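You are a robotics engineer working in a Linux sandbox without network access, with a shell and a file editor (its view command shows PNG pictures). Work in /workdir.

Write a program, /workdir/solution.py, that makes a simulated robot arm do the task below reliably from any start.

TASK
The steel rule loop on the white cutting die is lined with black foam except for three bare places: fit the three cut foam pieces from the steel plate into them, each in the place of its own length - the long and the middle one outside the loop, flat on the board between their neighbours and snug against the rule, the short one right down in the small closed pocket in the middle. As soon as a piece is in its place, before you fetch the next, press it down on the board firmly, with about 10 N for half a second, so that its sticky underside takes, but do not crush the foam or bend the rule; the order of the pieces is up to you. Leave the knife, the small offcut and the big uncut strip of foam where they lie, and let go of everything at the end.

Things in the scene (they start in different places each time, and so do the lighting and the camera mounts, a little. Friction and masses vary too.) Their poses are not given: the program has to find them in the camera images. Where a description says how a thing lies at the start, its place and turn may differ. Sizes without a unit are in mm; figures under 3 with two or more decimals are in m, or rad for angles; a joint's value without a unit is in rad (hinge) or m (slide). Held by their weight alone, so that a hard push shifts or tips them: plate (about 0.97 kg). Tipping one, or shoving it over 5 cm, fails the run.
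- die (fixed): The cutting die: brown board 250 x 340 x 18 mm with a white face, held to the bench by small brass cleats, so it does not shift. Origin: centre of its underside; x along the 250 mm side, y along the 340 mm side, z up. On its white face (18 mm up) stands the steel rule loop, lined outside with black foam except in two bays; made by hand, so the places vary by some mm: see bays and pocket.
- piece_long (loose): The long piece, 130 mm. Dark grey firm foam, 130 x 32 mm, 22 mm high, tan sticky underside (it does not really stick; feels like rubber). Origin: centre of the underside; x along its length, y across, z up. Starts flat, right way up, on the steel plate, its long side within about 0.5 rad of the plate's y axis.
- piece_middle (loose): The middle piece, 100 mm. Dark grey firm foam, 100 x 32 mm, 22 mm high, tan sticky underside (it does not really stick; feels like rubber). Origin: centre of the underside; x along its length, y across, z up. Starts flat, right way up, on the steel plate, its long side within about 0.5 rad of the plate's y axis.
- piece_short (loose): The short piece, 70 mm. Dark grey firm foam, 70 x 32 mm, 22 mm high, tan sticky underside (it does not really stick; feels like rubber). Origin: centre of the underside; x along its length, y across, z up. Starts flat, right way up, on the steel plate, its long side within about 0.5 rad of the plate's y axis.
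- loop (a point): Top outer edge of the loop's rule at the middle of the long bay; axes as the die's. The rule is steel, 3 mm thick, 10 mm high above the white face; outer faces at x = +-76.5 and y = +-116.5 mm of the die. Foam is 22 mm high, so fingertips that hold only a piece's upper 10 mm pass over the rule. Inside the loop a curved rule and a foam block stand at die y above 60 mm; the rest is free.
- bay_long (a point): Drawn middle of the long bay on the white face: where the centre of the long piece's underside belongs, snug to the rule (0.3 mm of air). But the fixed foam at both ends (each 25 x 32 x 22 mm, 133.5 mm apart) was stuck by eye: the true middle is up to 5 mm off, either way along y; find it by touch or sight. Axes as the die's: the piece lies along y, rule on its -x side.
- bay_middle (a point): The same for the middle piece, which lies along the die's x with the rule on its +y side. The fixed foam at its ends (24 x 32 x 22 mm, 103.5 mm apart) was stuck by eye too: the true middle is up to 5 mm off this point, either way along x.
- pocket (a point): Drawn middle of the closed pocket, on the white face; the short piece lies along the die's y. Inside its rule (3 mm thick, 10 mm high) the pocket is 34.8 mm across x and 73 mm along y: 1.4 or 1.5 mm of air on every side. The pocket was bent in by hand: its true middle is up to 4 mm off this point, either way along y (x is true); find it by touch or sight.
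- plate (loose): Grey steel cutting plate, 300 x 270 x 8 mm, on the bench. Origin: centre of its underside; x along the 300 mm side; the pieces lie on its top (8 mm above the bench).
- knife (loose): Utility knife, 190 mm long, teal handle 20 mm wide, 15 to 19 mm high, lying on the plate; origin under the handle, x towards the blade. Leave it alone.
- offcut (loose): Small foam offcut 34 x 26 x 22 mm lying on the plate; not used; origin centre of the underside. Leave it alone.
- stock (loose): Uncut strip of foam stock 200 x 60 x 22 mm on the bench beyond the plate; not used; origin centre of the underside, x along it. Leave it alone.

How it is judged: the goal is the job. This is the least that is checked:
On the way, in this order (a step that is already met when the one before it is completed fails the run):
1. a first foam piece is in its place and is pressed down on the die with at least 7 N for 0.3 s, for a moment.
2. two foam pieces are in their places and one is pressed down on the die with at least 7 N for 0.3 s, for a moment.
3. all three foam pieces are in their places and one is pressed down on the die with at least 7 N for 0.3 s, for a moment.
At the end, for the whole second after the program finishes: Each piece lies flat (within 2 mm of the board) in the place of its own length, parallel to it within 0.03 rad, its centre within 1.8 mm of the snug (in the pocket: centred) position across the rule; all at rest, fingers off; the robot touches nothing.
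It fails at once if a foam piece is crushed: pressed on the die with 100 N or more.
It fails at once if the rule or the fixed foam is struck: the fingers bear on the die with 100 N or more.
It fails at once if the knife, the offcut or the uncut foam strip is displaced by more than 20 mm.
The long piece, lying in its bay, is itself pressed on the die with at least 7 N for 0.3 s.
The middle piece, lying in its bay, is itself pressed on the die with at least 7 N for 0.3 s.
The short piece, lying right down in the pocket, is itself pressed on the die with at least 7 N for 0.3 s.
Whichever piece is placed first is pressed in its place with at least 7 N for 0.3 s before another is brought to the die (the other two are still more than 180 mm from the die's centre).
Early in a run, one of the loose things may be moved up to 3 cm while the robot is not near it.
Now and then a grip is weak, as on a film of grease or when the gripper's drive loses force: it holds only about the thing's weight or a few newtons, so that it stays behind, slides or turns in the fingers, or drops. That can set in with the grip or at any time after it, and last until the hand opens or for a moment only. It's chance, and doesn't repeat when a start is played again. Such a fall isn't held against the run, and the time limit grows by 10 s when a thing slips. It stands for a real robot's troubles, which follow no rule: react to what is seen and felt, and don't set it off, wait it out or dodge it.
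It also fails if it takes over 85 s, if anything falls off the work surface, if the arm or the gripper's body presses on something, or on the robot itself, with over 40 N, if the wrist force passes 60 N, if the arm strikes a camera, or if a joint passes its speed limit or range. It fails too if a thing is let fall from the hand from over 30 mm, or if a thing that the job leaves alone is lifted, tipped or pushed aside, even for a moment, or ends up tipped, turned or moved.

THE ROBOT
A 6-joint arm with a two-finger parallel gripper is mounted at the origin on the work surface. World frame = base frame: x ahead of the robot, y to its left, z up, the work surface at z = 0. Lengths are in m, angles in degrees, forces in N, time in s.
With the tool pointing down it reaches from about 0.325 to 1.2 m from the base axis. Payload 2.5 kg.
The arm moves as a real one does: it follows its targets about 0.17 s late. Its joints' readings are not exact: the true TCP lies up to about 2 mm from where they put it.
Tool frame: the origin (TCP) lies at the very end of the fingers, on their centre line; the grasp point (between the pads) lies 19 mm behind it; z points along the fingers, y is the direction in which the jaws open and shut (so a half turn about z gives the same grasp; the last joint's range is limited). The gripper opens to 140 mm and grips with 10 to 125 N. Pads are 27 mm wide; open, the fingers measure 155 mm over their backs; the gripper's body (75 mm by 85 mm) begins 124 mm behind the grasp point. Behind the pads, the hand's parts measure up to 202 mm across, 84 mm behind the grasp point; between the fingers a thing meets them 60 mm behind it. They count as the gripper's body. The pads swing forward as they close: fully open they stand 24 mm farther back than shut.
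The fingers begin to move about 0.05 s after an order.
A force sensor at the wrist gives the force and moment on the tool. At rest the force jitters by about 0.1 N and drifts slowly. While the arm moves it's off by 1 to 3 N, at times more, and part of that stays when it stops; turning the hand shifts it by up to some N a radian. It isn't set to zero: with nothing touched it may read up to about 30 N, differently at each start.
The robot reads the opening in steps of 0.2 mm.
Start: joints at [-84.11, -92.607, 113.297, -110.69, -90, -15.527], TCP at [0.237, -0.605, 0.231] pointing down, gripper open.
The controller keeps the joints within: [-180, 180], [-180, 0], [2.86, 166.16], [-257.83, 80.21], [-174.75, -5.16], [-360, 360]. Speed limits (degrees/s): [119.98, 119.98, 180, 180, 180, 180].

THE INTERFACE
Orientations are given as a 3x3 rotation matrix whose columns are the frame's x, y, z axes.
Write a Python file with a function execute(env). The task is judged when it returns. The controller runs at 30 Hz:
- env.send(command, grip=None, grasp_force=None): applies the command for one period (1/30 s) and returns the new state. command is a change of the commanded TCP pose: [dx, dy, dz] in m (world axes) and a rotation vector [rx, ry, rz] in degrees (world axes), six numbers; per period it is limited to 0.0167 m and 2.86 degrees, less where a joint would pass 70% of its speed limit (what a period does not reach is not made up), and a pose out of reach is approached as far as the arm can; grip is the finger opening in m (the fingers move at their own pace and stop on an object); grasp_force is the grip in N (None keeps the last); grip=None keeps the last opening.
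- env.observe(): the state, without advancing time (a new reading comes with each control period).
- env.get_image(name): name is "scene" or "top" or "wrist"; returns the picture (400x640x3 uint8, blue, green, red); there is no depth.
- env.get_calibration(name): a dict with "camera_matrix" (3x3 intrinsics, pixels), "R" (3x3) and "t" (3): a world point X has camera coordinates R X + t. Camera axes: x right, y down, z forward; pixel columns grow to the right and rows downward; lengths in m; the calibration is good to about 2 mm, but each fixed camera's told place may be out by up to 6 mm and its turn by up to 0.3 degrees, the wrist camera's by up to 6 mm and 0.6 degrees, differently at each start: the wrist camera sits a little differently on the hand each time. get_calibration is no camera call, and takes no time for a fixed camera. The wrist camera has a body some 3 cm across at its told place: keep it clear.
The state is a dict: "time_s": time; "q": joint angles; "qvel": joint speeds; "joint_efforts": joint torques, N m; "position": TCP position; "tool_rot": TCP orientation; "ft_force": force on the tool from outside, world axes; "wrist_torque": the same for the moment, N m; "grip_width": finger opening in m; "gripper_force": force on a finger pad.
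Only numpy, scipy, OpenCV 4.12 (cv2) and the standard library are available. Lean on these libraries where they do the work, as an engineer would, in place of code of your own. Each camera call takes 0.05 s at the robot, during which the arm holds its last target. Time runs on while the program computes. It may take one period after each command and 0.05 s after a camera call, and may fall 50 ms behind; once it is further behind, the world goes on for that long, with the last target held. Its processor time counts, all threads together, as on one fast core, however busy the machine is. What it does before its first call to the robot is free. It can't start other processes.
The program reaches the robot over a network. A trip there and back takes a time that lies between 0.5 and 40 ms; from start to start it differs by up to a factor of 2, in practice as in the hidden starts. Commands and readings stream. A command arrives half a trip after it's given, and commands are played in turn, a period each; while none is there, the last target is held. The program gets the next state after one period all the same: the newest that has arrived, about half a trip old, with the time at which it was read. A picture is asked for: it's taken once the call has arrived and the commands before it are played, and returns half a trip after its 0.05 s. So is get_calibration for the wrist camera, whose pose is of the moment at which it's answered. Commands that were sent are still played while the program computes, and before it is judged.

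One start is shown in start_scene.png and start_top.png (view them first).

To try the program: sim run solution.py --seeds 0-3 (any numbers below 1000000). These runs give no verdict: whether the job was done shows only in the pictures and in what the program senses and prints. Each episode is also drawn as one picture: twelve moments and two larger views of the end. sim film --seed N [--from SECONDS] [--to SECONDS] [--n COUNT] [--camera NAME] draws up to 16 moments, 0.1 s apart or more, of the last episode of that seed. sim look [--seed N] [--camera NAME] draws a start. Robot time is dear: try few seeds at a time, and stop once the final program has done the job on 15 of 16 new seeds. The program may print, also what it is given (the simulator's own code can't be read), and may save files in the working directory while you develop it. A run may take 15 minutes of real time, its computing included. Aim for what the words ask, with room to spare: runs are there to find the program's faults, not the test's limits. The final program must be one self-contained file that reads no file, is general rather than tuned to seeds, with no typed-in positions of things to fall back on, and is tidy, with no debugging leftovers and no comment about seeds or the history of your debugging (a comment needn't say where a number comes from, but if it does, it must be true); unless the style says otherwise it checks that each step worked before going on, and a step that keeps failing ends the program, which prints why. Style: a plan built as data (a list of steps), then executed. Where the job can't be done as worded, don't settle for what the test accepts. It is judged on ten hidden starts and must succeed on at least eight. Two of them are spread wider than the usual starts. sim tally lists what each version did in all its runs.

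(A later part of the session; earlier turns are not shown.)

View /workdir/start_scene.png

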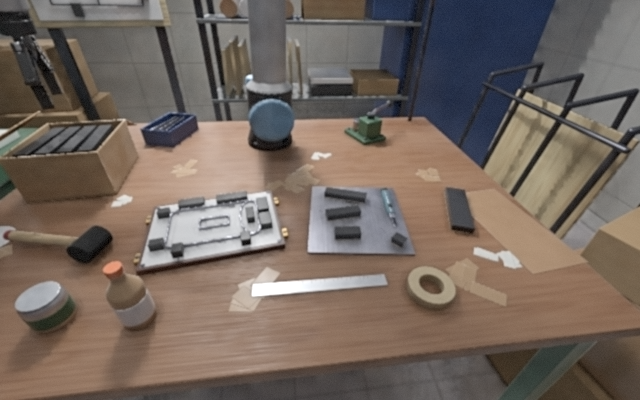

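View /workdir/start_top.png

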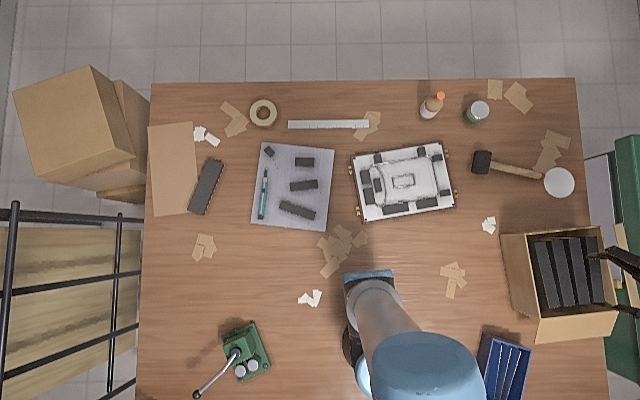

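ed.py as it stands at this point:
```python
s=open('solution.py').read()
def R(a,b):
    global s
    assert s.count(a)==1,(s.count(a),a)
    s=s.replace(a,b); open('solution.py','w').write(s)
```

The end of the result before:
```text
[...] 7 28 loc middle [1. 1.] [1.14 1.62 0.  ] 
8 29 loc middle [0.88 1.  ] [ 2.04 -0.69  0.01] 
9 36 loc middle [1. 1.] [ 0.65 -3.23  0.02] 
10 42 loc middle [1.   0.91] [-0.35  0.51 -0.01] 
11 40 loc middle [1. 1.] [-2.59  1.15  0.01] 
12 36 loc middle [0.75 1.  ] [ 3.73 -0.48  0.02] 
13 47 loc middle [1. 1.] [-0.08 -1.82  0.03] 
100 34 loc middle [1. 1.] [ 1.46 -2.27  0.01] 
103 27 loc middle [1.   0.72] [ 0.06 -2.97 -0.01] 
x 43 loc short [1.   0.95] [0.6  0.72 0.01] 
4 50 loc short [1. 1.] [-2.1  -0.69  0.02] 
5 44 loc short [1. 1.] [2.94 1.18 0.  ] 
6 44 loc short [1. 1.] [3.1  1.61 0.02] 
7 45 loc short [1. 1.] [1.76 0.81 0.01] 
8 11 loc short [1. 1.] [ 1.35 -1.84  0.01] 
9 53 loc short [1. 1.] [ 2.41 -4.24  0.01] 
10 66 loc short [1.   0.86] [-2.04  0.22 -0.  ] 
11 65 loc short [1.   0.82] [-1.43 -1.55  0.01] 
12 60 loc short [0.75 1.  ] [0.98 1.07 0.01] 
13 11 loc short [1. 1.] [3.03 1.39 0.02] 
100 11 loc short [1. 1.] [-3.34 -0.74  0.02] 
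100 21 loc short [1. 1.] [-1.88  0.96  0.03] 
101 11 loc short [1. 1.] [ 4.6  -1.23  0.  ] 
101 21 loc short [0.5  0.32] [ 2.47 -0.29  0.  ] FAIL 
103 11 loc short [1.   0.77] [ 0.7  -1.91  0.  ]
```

```bash
cd /workdir; python3 - <<'E'
from ed import R
R("        require(shares[0] > 0.6 and abs(in_hand[2, 3] - GRIP_HEIGHT) < 3.5 * MM,","        shift = np.linalg.norm((in_hand - self.in_hand)[:3, 3])\n        require(shares[0] > 0.6 and shift < 3.5 * MM,")
E
awk 'length>120' solution.py; sim run solution.py --seeds 200-203 | tee f1.log
```

```text
seed 200: ran (58.18 s, 0.82 s of it while the program computed)
  peaks (forces smoothed over 0.04 s; joint_speed as a share of its limit): {'wrist_N': 10.51, 'joint_speed': 0.64}
  printed:
    The short piece is pressed with 10.0 N, its top 21.1 mm above the board.
    The middle piece is pressed with 10.3 N, its top 21.1 mm above the board.
    The middle piece lies 0.0 mm and 0.003 rad out of line.
    The long piece is pressed with 10.0 N, its top 21.1 mm above the board.
    The long piece lies 0.2 mm and 0.000 rad out of line.
    All three pieces are in their places and pressed down.
seed 201: ran (57.6 s, 0.8 s of it while the program computed)
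  peaks (forces smoothed over 0.04 s; joint_speed as a share of its limit): {'wrist_N': 10.42, 'joint_speed': 0.5}
  printed:
    The short piece is pressed with 10.3 N, its top 21.1 mm above the board.
    The middle piece is pressed with 10.1 N, its top 21.1 mm above the board.
    The middle piece lies 0.0 mm and 0.001 rad out of line.
    The long piece is pressed with 10.3 N, its top 21.0 mm above the board.
    The long piece lies 0.1 mm and 0.000 rad out of line.
    All three pieces are in their places and pressed down.
seed 202: ran (66.46 s, 0.91 s of it while the program computed)
  peaks (forces smoothed over 0.04 s; joint_speed as a share of its limit): {'wrist_N': 19.01, 'joint_speed': 0.5}
  printed:
    The short piece is pressed with 10.3 N, its top 21.1 mm above the board.
    The middle piece is pressed with 9.9 N, its top 21.1 mm above the board.
    The middle piece lies 0.2 mm and 0.000 rad out of line.
    pick (long piece) failed: it is not in the fingers
    The long piece is pressed with 10.1 N, its top 21.1 mm above the board.
    The long piece lies 0.0 mm and 0.001 rad out of line.
    All three pieces are in their places and pressed down.
seed 203: ran (57.7 s, 0.78 s of it while the program computed)
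  peaks (forces smoothed over 0.04 s; joint_speed as a share of its limit): {'wrist_N': 10.48, 'joint_speed': 0.64}
  printed:
    The short piece is pressed with 10.2 N, its top 21.1 mm above the board.
    The middle piece is pressed with 10.2 N, its top 21.1 mm above the board.
    The middle piece lies 0.3 mm and 0.002 rad out of line.
    The long piece is pressed with 9.9 N, its top 21.1 mm above the board.
    The long piece lies 0.3 mm and 0.002 rad out of line.
    All three pieces are in their places and pressed down.
seed 200 drawn, picture: /workdir/pics/film_38_200.png
seed 201 drawn, picture: /workdir/pics/film_38_201.png
seed 202 drawn, picture: /workdir/pics/film_38_202.png
seed 203 drawn, picture: /workdir/pics/film_38_203.png
4 run
```

```bash
cd /workdir; sim run solution.py --seeds 204-209 | tee f2.log
```

View /workdir/pics/film_38_202.png

```text
seed 204: ran (59.33 s, 0.65 s of it while the program computed)
  peaks (forces smoothed over 0.04 s; joint_speed as a share of its limit): {'wrist_N': 10.5, 'joint_speed': 0.63}
  printed:
    The short piece is pressed with 10.1 N, its top 21.1 mm above the board.
    The middle piece is pressed with 10.3 N, its top 21.1 mm above the board.
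    The middle piece lies 0.2 mm and 0.001 rad out of line.
    The long piece is pressed with 9.8 N, its top 21.1 mm above the board.
    The long piece lies 0.4 mm and 0.002 rad out of line.
    All three pieces are in their places and pressed down.
seed 205: ran (58.49 s, 0.73 s of it while the program computed)
  peaks (forces smoothed over 0.04 s; joint_speed as a share of its limit): {'wrist_N': 10.42, 'joint_speed': 0.66}
  printed:
    The short piece is pressed with 10.0 N, its top 21.1 mm above the board.
    The middle piece is pressed with 10.1 N, its top 21.1 mm above the board.
    The middle piece lies 0.1 mm and 0.000 rad out of line.
    The long piece is pressed with 10.0 N, its top 21.1 mm above the board.
    The long piece lies 0.2 mm and 0.001 rad out of line.
    All three pieces are in their places and pressed down.
seed 206: ran (57.0 s, 0.65 s of it while the program computed)
  peaks (forces smoothed over 0.04 s; joint_speed as a share of its limit): {'wrist_N': 10.58, 'joint_speed': 0.64}
  printed:
    The short piece is pressed with 10.2 N, its top 21.1 mm above the board.
    The middle piece is pressed with 10.2 N, its top 21.1 mm above the board.
    The middle piece lies 0.2 mm and 0.000 rad out of line.
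    The long piece is pressed with 10.1 N, its top 21.1 mm above the board.
    The long piece lies 0.2 mm and 0.001 rad out of line.
    All three pieces are in their places and pressed down.
seed 207: ran (57.03 s, 0.58 s of it while the program computed)
  peaks (forces smoothed over 0.04 s; joint_speed as a share of its limit): {'wrist_N': 10.63, 'joint_speed': 0.51}
  printed:
    The short piece is pressed with 10.4 N, its top 21.1 mm above the board.
    The middle piece is pressed with 10.2 N, its top 21.1 mm above the board.
    The middle piece lies 0.1 mm and 0.001 rad out of line.
    The long piece is pressed with 10.3 N, its top 21.1 mm above the board.
    The long piece lies 0.3 mm and 0.001 rad out of line.
    All three pieces are in their places and pressed down.
seed 208: ran (58.68 s, 0.84 s of it while the program computed)
  peaks (forces smoothed over 0.04 s; joint_speed as a share of its limit): {'wrist_N': 10.51, 'joint_speed': 0.5}
  printed:
    The short piece is pressed with 10.2 N, its top 21.1 mm above the board.
    The middle piece is pressed with 10.2 N, its top 21.1 mm above the board.
    The middle piece lies 0.0 mm and 0.001 rad out of line.
    The long piece is pressed with 10.3 N, its top 21.1 mm above the board.
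    The long piece lies 0.2 mm and 0.001 rad out of line.
    All three pieces are in their places and pressed down.
seed 209: ran (57.37 s, 0.75 s of it while the program computed)
  peaks (forces smoothed over 0.04 s; joint_speed as a share of its limit): {'wrist_N': 10.54, 'joint_speed': 0.62}
  printed:
    The short piece is pressed with 9.9 N, its top 21.1 mm above the board.
    The middle piece is pressed with 10.2 N, its top 21.1 mm above the board.
    The middle piece lies 0.2 mm and 0.001 rad out of line.
    The long piece is pressed with 9.7 N, its top 21.1 mm above the board.
    The long piece lies 0.2 mm and 0.001 rad out of line.
    All three pieces are in their places and pressed down.
seed 204 drawn, picture: /workdir/pics/film_44_204.png
seed 205 drawn, picture: /workdir/pics/film_44_205.png
seed 206 drawn, picture: /workdir/pics/film_44_206.png
seed 207 drawn, picture: /workdir/pics/film_44_207.png
seed 208 drawn, picture: /workdir/pics/film_44_208.png
seed 209 drawn, picture: /workdir/pics/film_44_209.png
6 run
```

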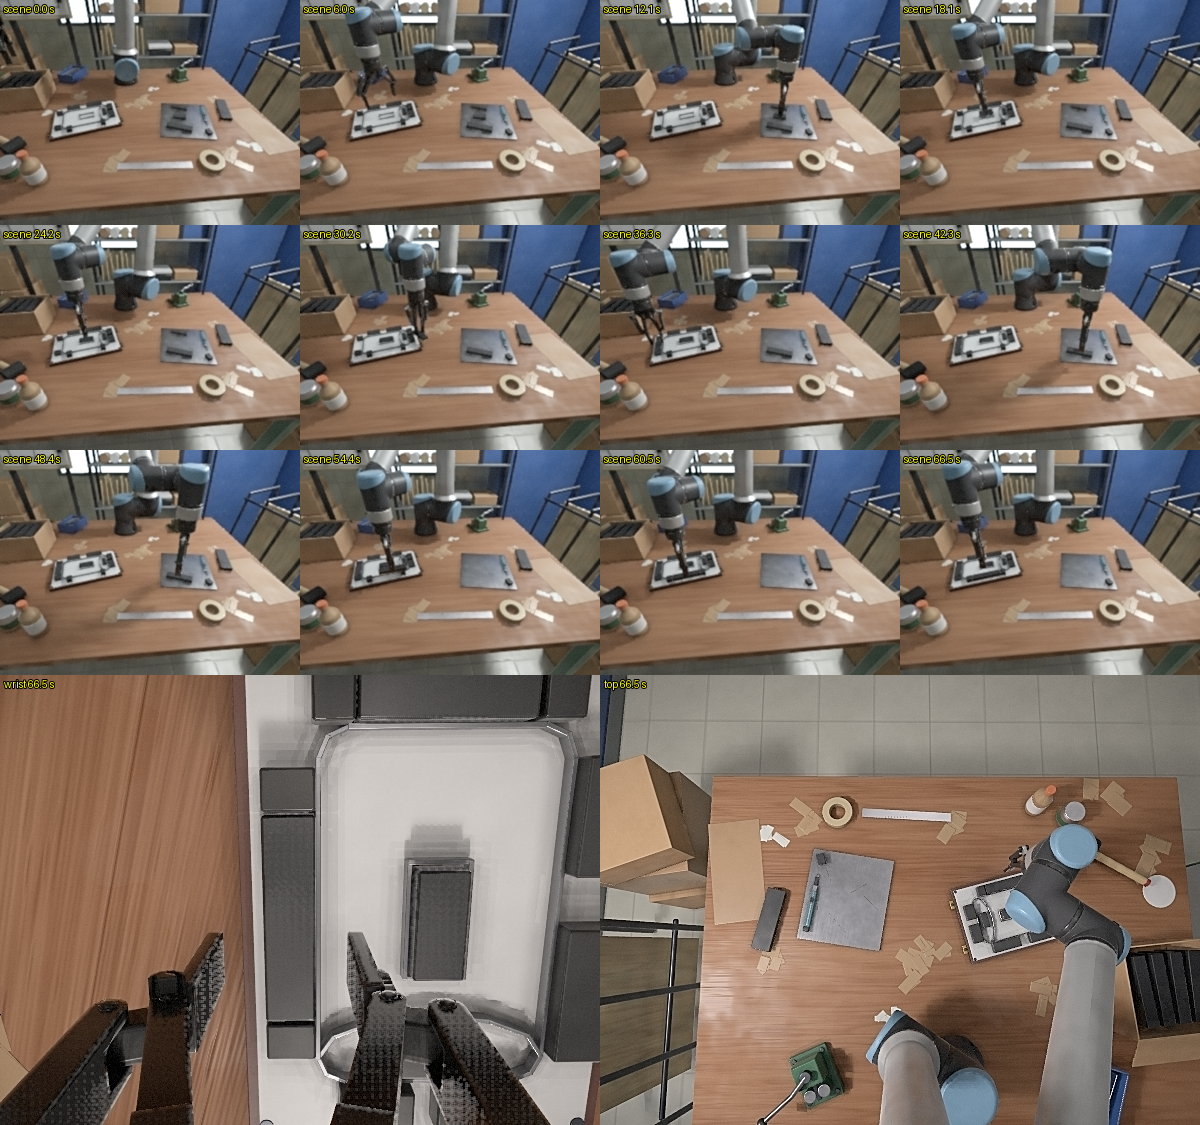

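```bash
cd /workdir; sim run solution.py --seeds 210-215 | tee f3.log; python3 -c "
import cv2,glob,numpy as np
I=[cv2.resize(cv2.imread(glob.glob(f'pics/film_*_{s}.png')[0])[675:],None,fx=.54,fy=.54,interpolation=cv2.INTER_AREA) for s in range(200,216)]
I+=[I[0]*0]*2
cv2.imwrite('m.png',np.vstack([np.hstack(I[i:i+3]) for i in range(0,18,3)]))"; sim tally | tail -25; grep -n -i -E 'DBG|seed|open\(' solution.py
```

View /workdir/m.png

```text
seed 210: ran (71.74 s, 0.95 s of it while the program computed)
  peaks (forces smoothed over 0.04 s; joint_speed as a share of its limit): {'wrist_N': 25.52, 'joint_speed': 0.52}
  printed:
    The short piece is pressed with 10.4 N, its top 21.1 mm above the board.
    carry (middle piece) failed: it has shifted in the fingers
    The middle piece is pressed with 9.9 N, its top 21.1 mm above the board.
    The middle piece lies 0.1 mm and 0.001 rad out of line.
    The long piece is pressed with 10.0 N, its top 21.1 mm above the board.
    The long piece lies 0.2 mm and 0.003 rad out of line.
    All three pieces are in their places and pressed down.
seed 211: ran (56.53 s, 0.65 s of it while the program computed)
  peaks (forces smoothed over 0.04 s; joint_speed as a share of its limit): {'wrist_N': 10.74, 'joint_speed': 0.51}
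  printed:
    The short piece is pressed with 10.3 N, its top 21.1 mm above the board.
    The middle piece is pressed with 10.3 N, its top 21.1 mm above the board.
    The middle piece lies 0.1 mm and 0.001 rad out of line.
    The long piece is pressed with 10.1 N, its top 21.1 mm above the board.
    The long piece lies 0.1 mm and 0.001 rad out of line.
    All three pieces are in their places and pressed down.
seed 212: ran (57.88 s, 0.72 s of it while the program computed)
  peaks (forces smoothed over 0.04 s; joint_speed as a share of its limit): {'wrist_N': 10.59, 'joint_speed': 0.5}
  printed:
    The short piece is pressed with 10.2 N, its top 21.1 mm above the board.
    The middle piece is pressed with 10.1 N, its top 21.0 mm above the board.
    The middle piece lies 0.2 mm and 0.001 rad out of line.
    The long piece is pressed with 10.2 N, its top 21.1 mm above the board.
    The long piece lies 0.0 mm and 0.000 rad out of line.
    All three pieces are in their places and pressed down.
seed 213: ran (58.17 s, 0.72 s of it while the program computed)
  peaks (forces smoothed over 0.04 s; joint_speed as a share of its limit): {'wrist_N': 10.21, 'joint_speed': 0.63}
  printed:
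    The short piece is pressed with 9.9 N, its top 21.1 mm above the board.
    The middle piece is pressed with 10.0 N, its top 21.1 mm above the board.
    The middle piece lies 0.0 mm and 0.004 rad out of line.
    The long piece is pressed with 9.5 N, its top 21.1 mm above the board.
    The long piece lies 0.3 mm and 0.002 rad out of line.
    All three pieces are in their places and pressed down.
seed 214: ran (57.41 s, 0.69 s of it while the program computed)
  peaks (forces smoothed over 0.04 s; joint_speed as a share of its limit): {'wrist_N': 10.53, 'joint_speed': 0.56}
  printed:
    The short piece is pressed with 10.2 N, its top 21.1 mm above the board.
    The middle piece is pressed with 9.9 N, its top 21.1 mm above the board.
    The middle piece lies 0.1 mm and 0.000 rad out of line.
    The long piece is pressed with 9.9 N, its top 21.1 mm above the board.
    The long piece lies 0.2 mm and 0.000 rad out of line.
    All three pieces are in their places and pressed down.
seed 215: ran (58.83 s, 0.7 s of it while the program computed)
  peaks (forces smoothed over 0.04 s; joint_speed as a share of its limit): {'wrist_N': 10.37, 'joint_speed': 0.48}
  printed:
    The short piece is pressed with 10.1 N, its top 21.1 mm above the board.
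    The middle piece is pressed with 9.8 N, its top 21.0 mm above the board.
    The middle piece lies 0.2 mm and 0.001 rad out of line.
    The long piece is pressed with 10.1 N, its top 21.1 mm above the board.
    The long piece lies 0.1 mm and 0.000 rad out of line.
    All three pieces are in their places and pressed down.
seed 210 drawn, picture: /workdir/pics/film_50_210.png
seed 211 drawn, picture: /workdir/pics/film_50_211.png
seed 212 drawn, picture: /workdir/pics/film_50_212.png
seed 213 drawn, picture: /workdir/pics/film_50_213.png
seed 214 drawn, picture: /workdir/pics/film_50_214.png
seed 215 drawn, picture: /workdir/pics/film_50_215.png
6 run
versions 1-4: 4 runs
version 5, dev.py: 3 runs, on seeds 1-3; peak wrist force 11 N, highest fall 1 mm, largest shift of a thing to be left alone 0 mm
version 6, dev.py: 4 runs, on seeds 4-7; peak wrist force 14 N, highest fall 15 mm, largest shift of a thing to be left alone 0 mm
version 7, dev.py: 2 runs, on seeds 8-9; peak wrist force 12 N, highest fall 20 mm, largest shift of a thing to be left alone 0 mm
version 8, dev.py: 9 runs, on seeds 8,10-17; peak wrist force 3 N, highest fall 0 mm, largest shift of a thing to be left alone 0 mm
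version 9, dev.py: 3 runs, on seeds 10-12; peak wrist force 20 N, highest fall 37 mm, largest shift of a thing to be left alone 0 mm
version 10, dev.py: 1 runs, on seeds 8; peak wrist force 30 N, highest fall 2 mm, largest shift of a thing to be left alone 0 mm
version 11, dev.py: 1 runs, on seeds 13; peak wrist force 21 N, highest fall 9 mm, largest shift of a thing to be left alone 0 mm
version 12, solution.py: 4 runs, on seeds 100-103; peak wrist force 12 N, highest fall 0 mm, largest shift of a thing to be left alone 0 mm
version 13, dev.py: 1 runs, on seeds 100; peak wrist force 11 N, highest fall 1 mm, largest shift of a thing to be left alone 0 mm
version 14, dev.py: 1 runs, on seeds 101; peak wrist force 8 N, highest fall 0 mm, largest shift of a thing to be left alone 0 mm
version 15, dev.py: 1 runs, on seeds 103; peak wrist force 10 N, highest fall 0 mm, largest shift of a thing to be left alone 0 mm
version 16, solution.py as it stands: 16 runs, on seeds 200-215; peak wrist force 26 N, highest fall 1 mm, largest shift of a thing to be left alone 0 mm
```

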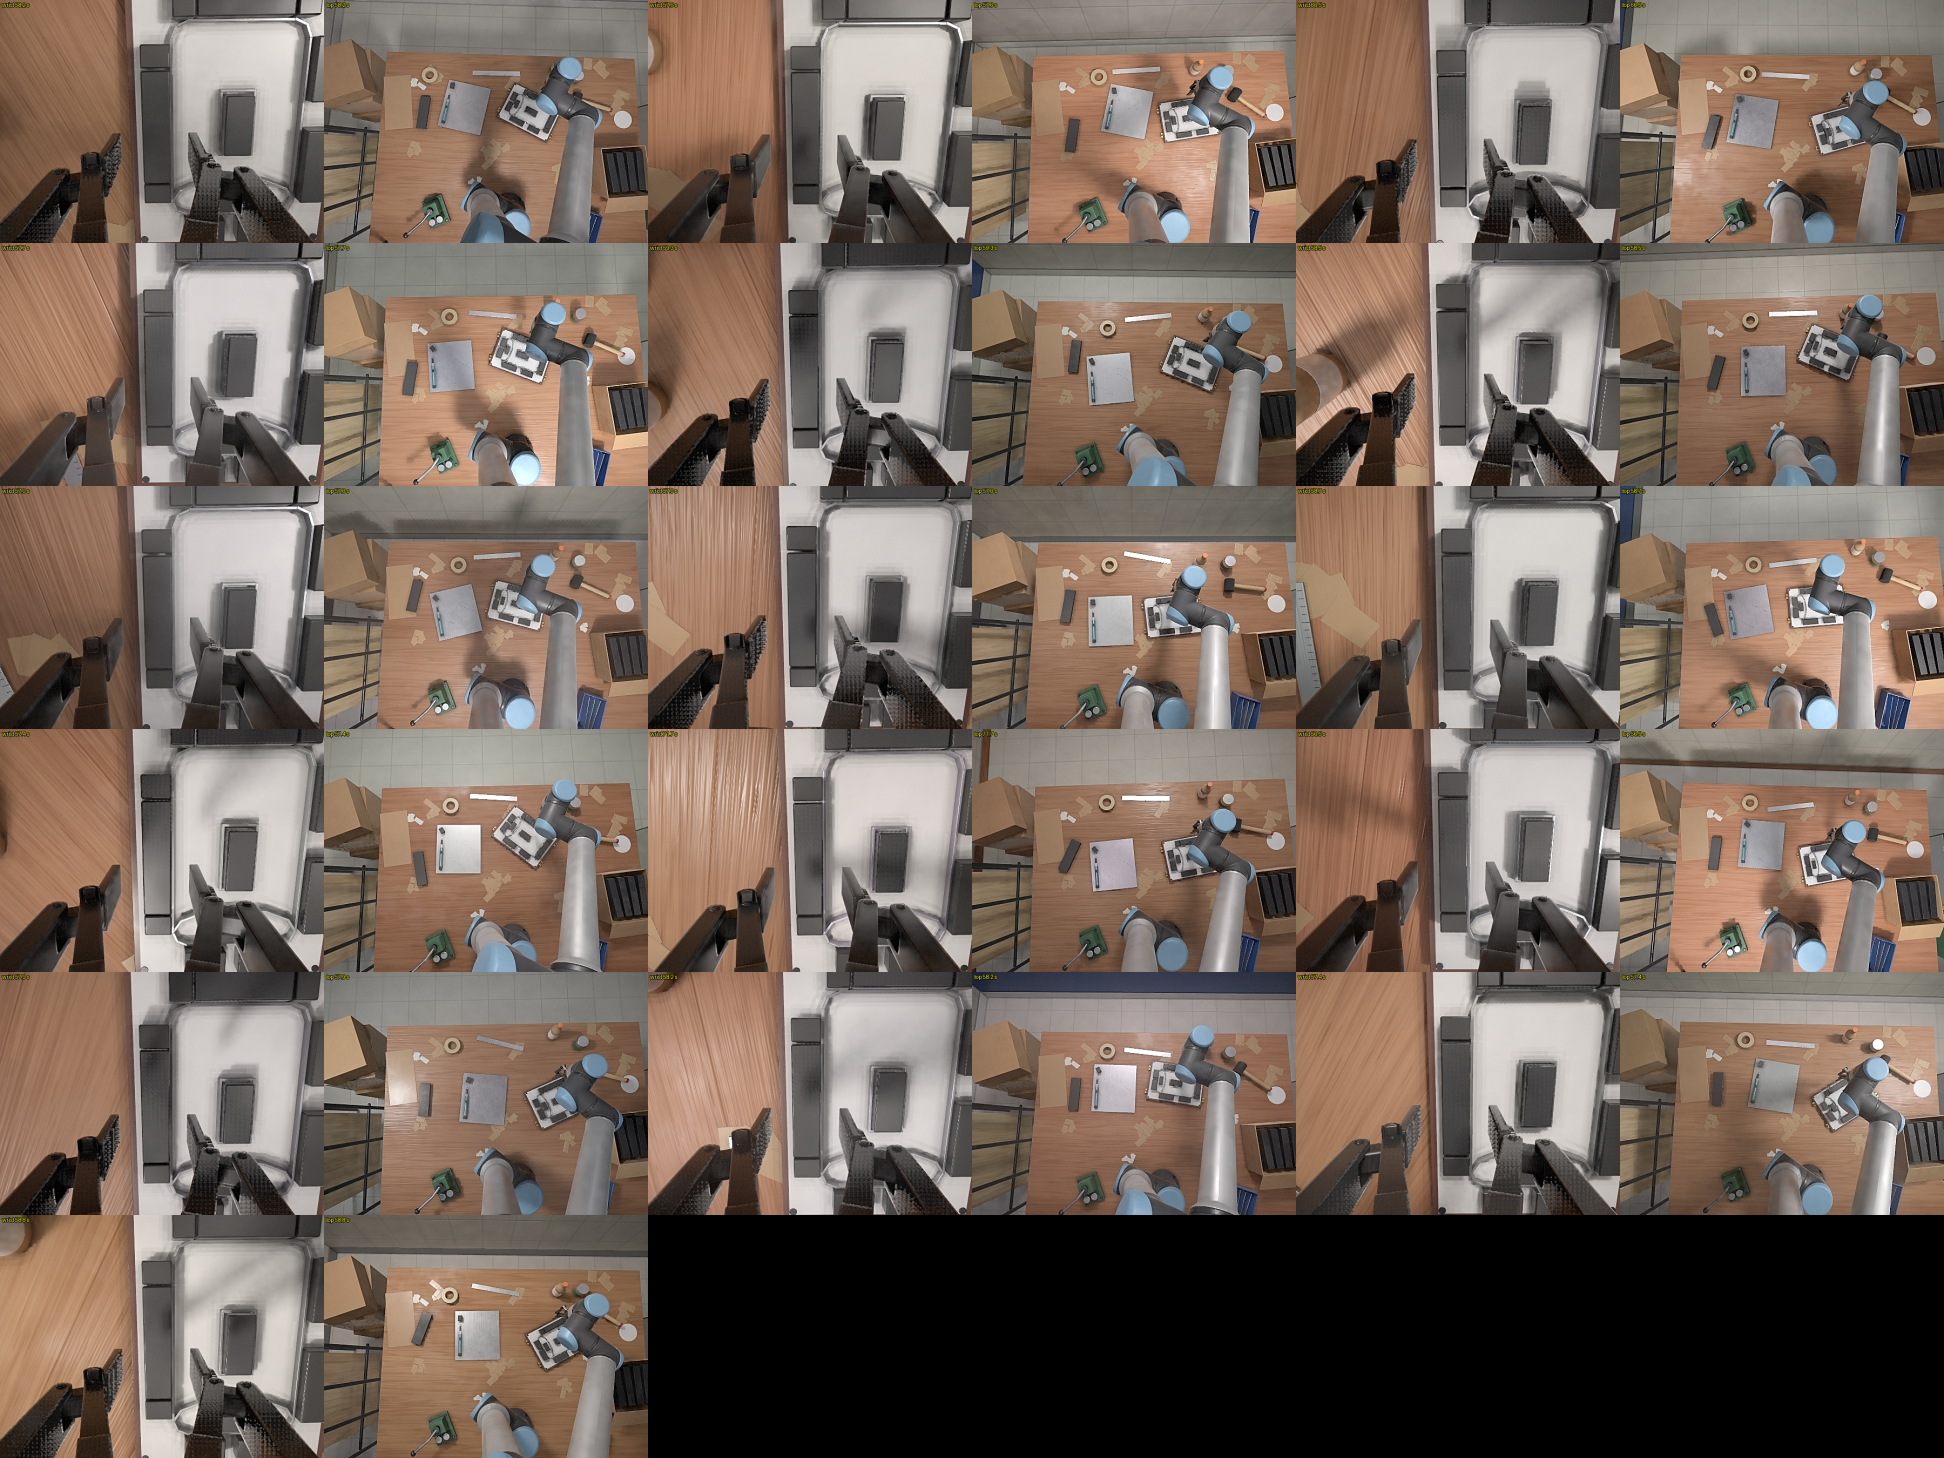

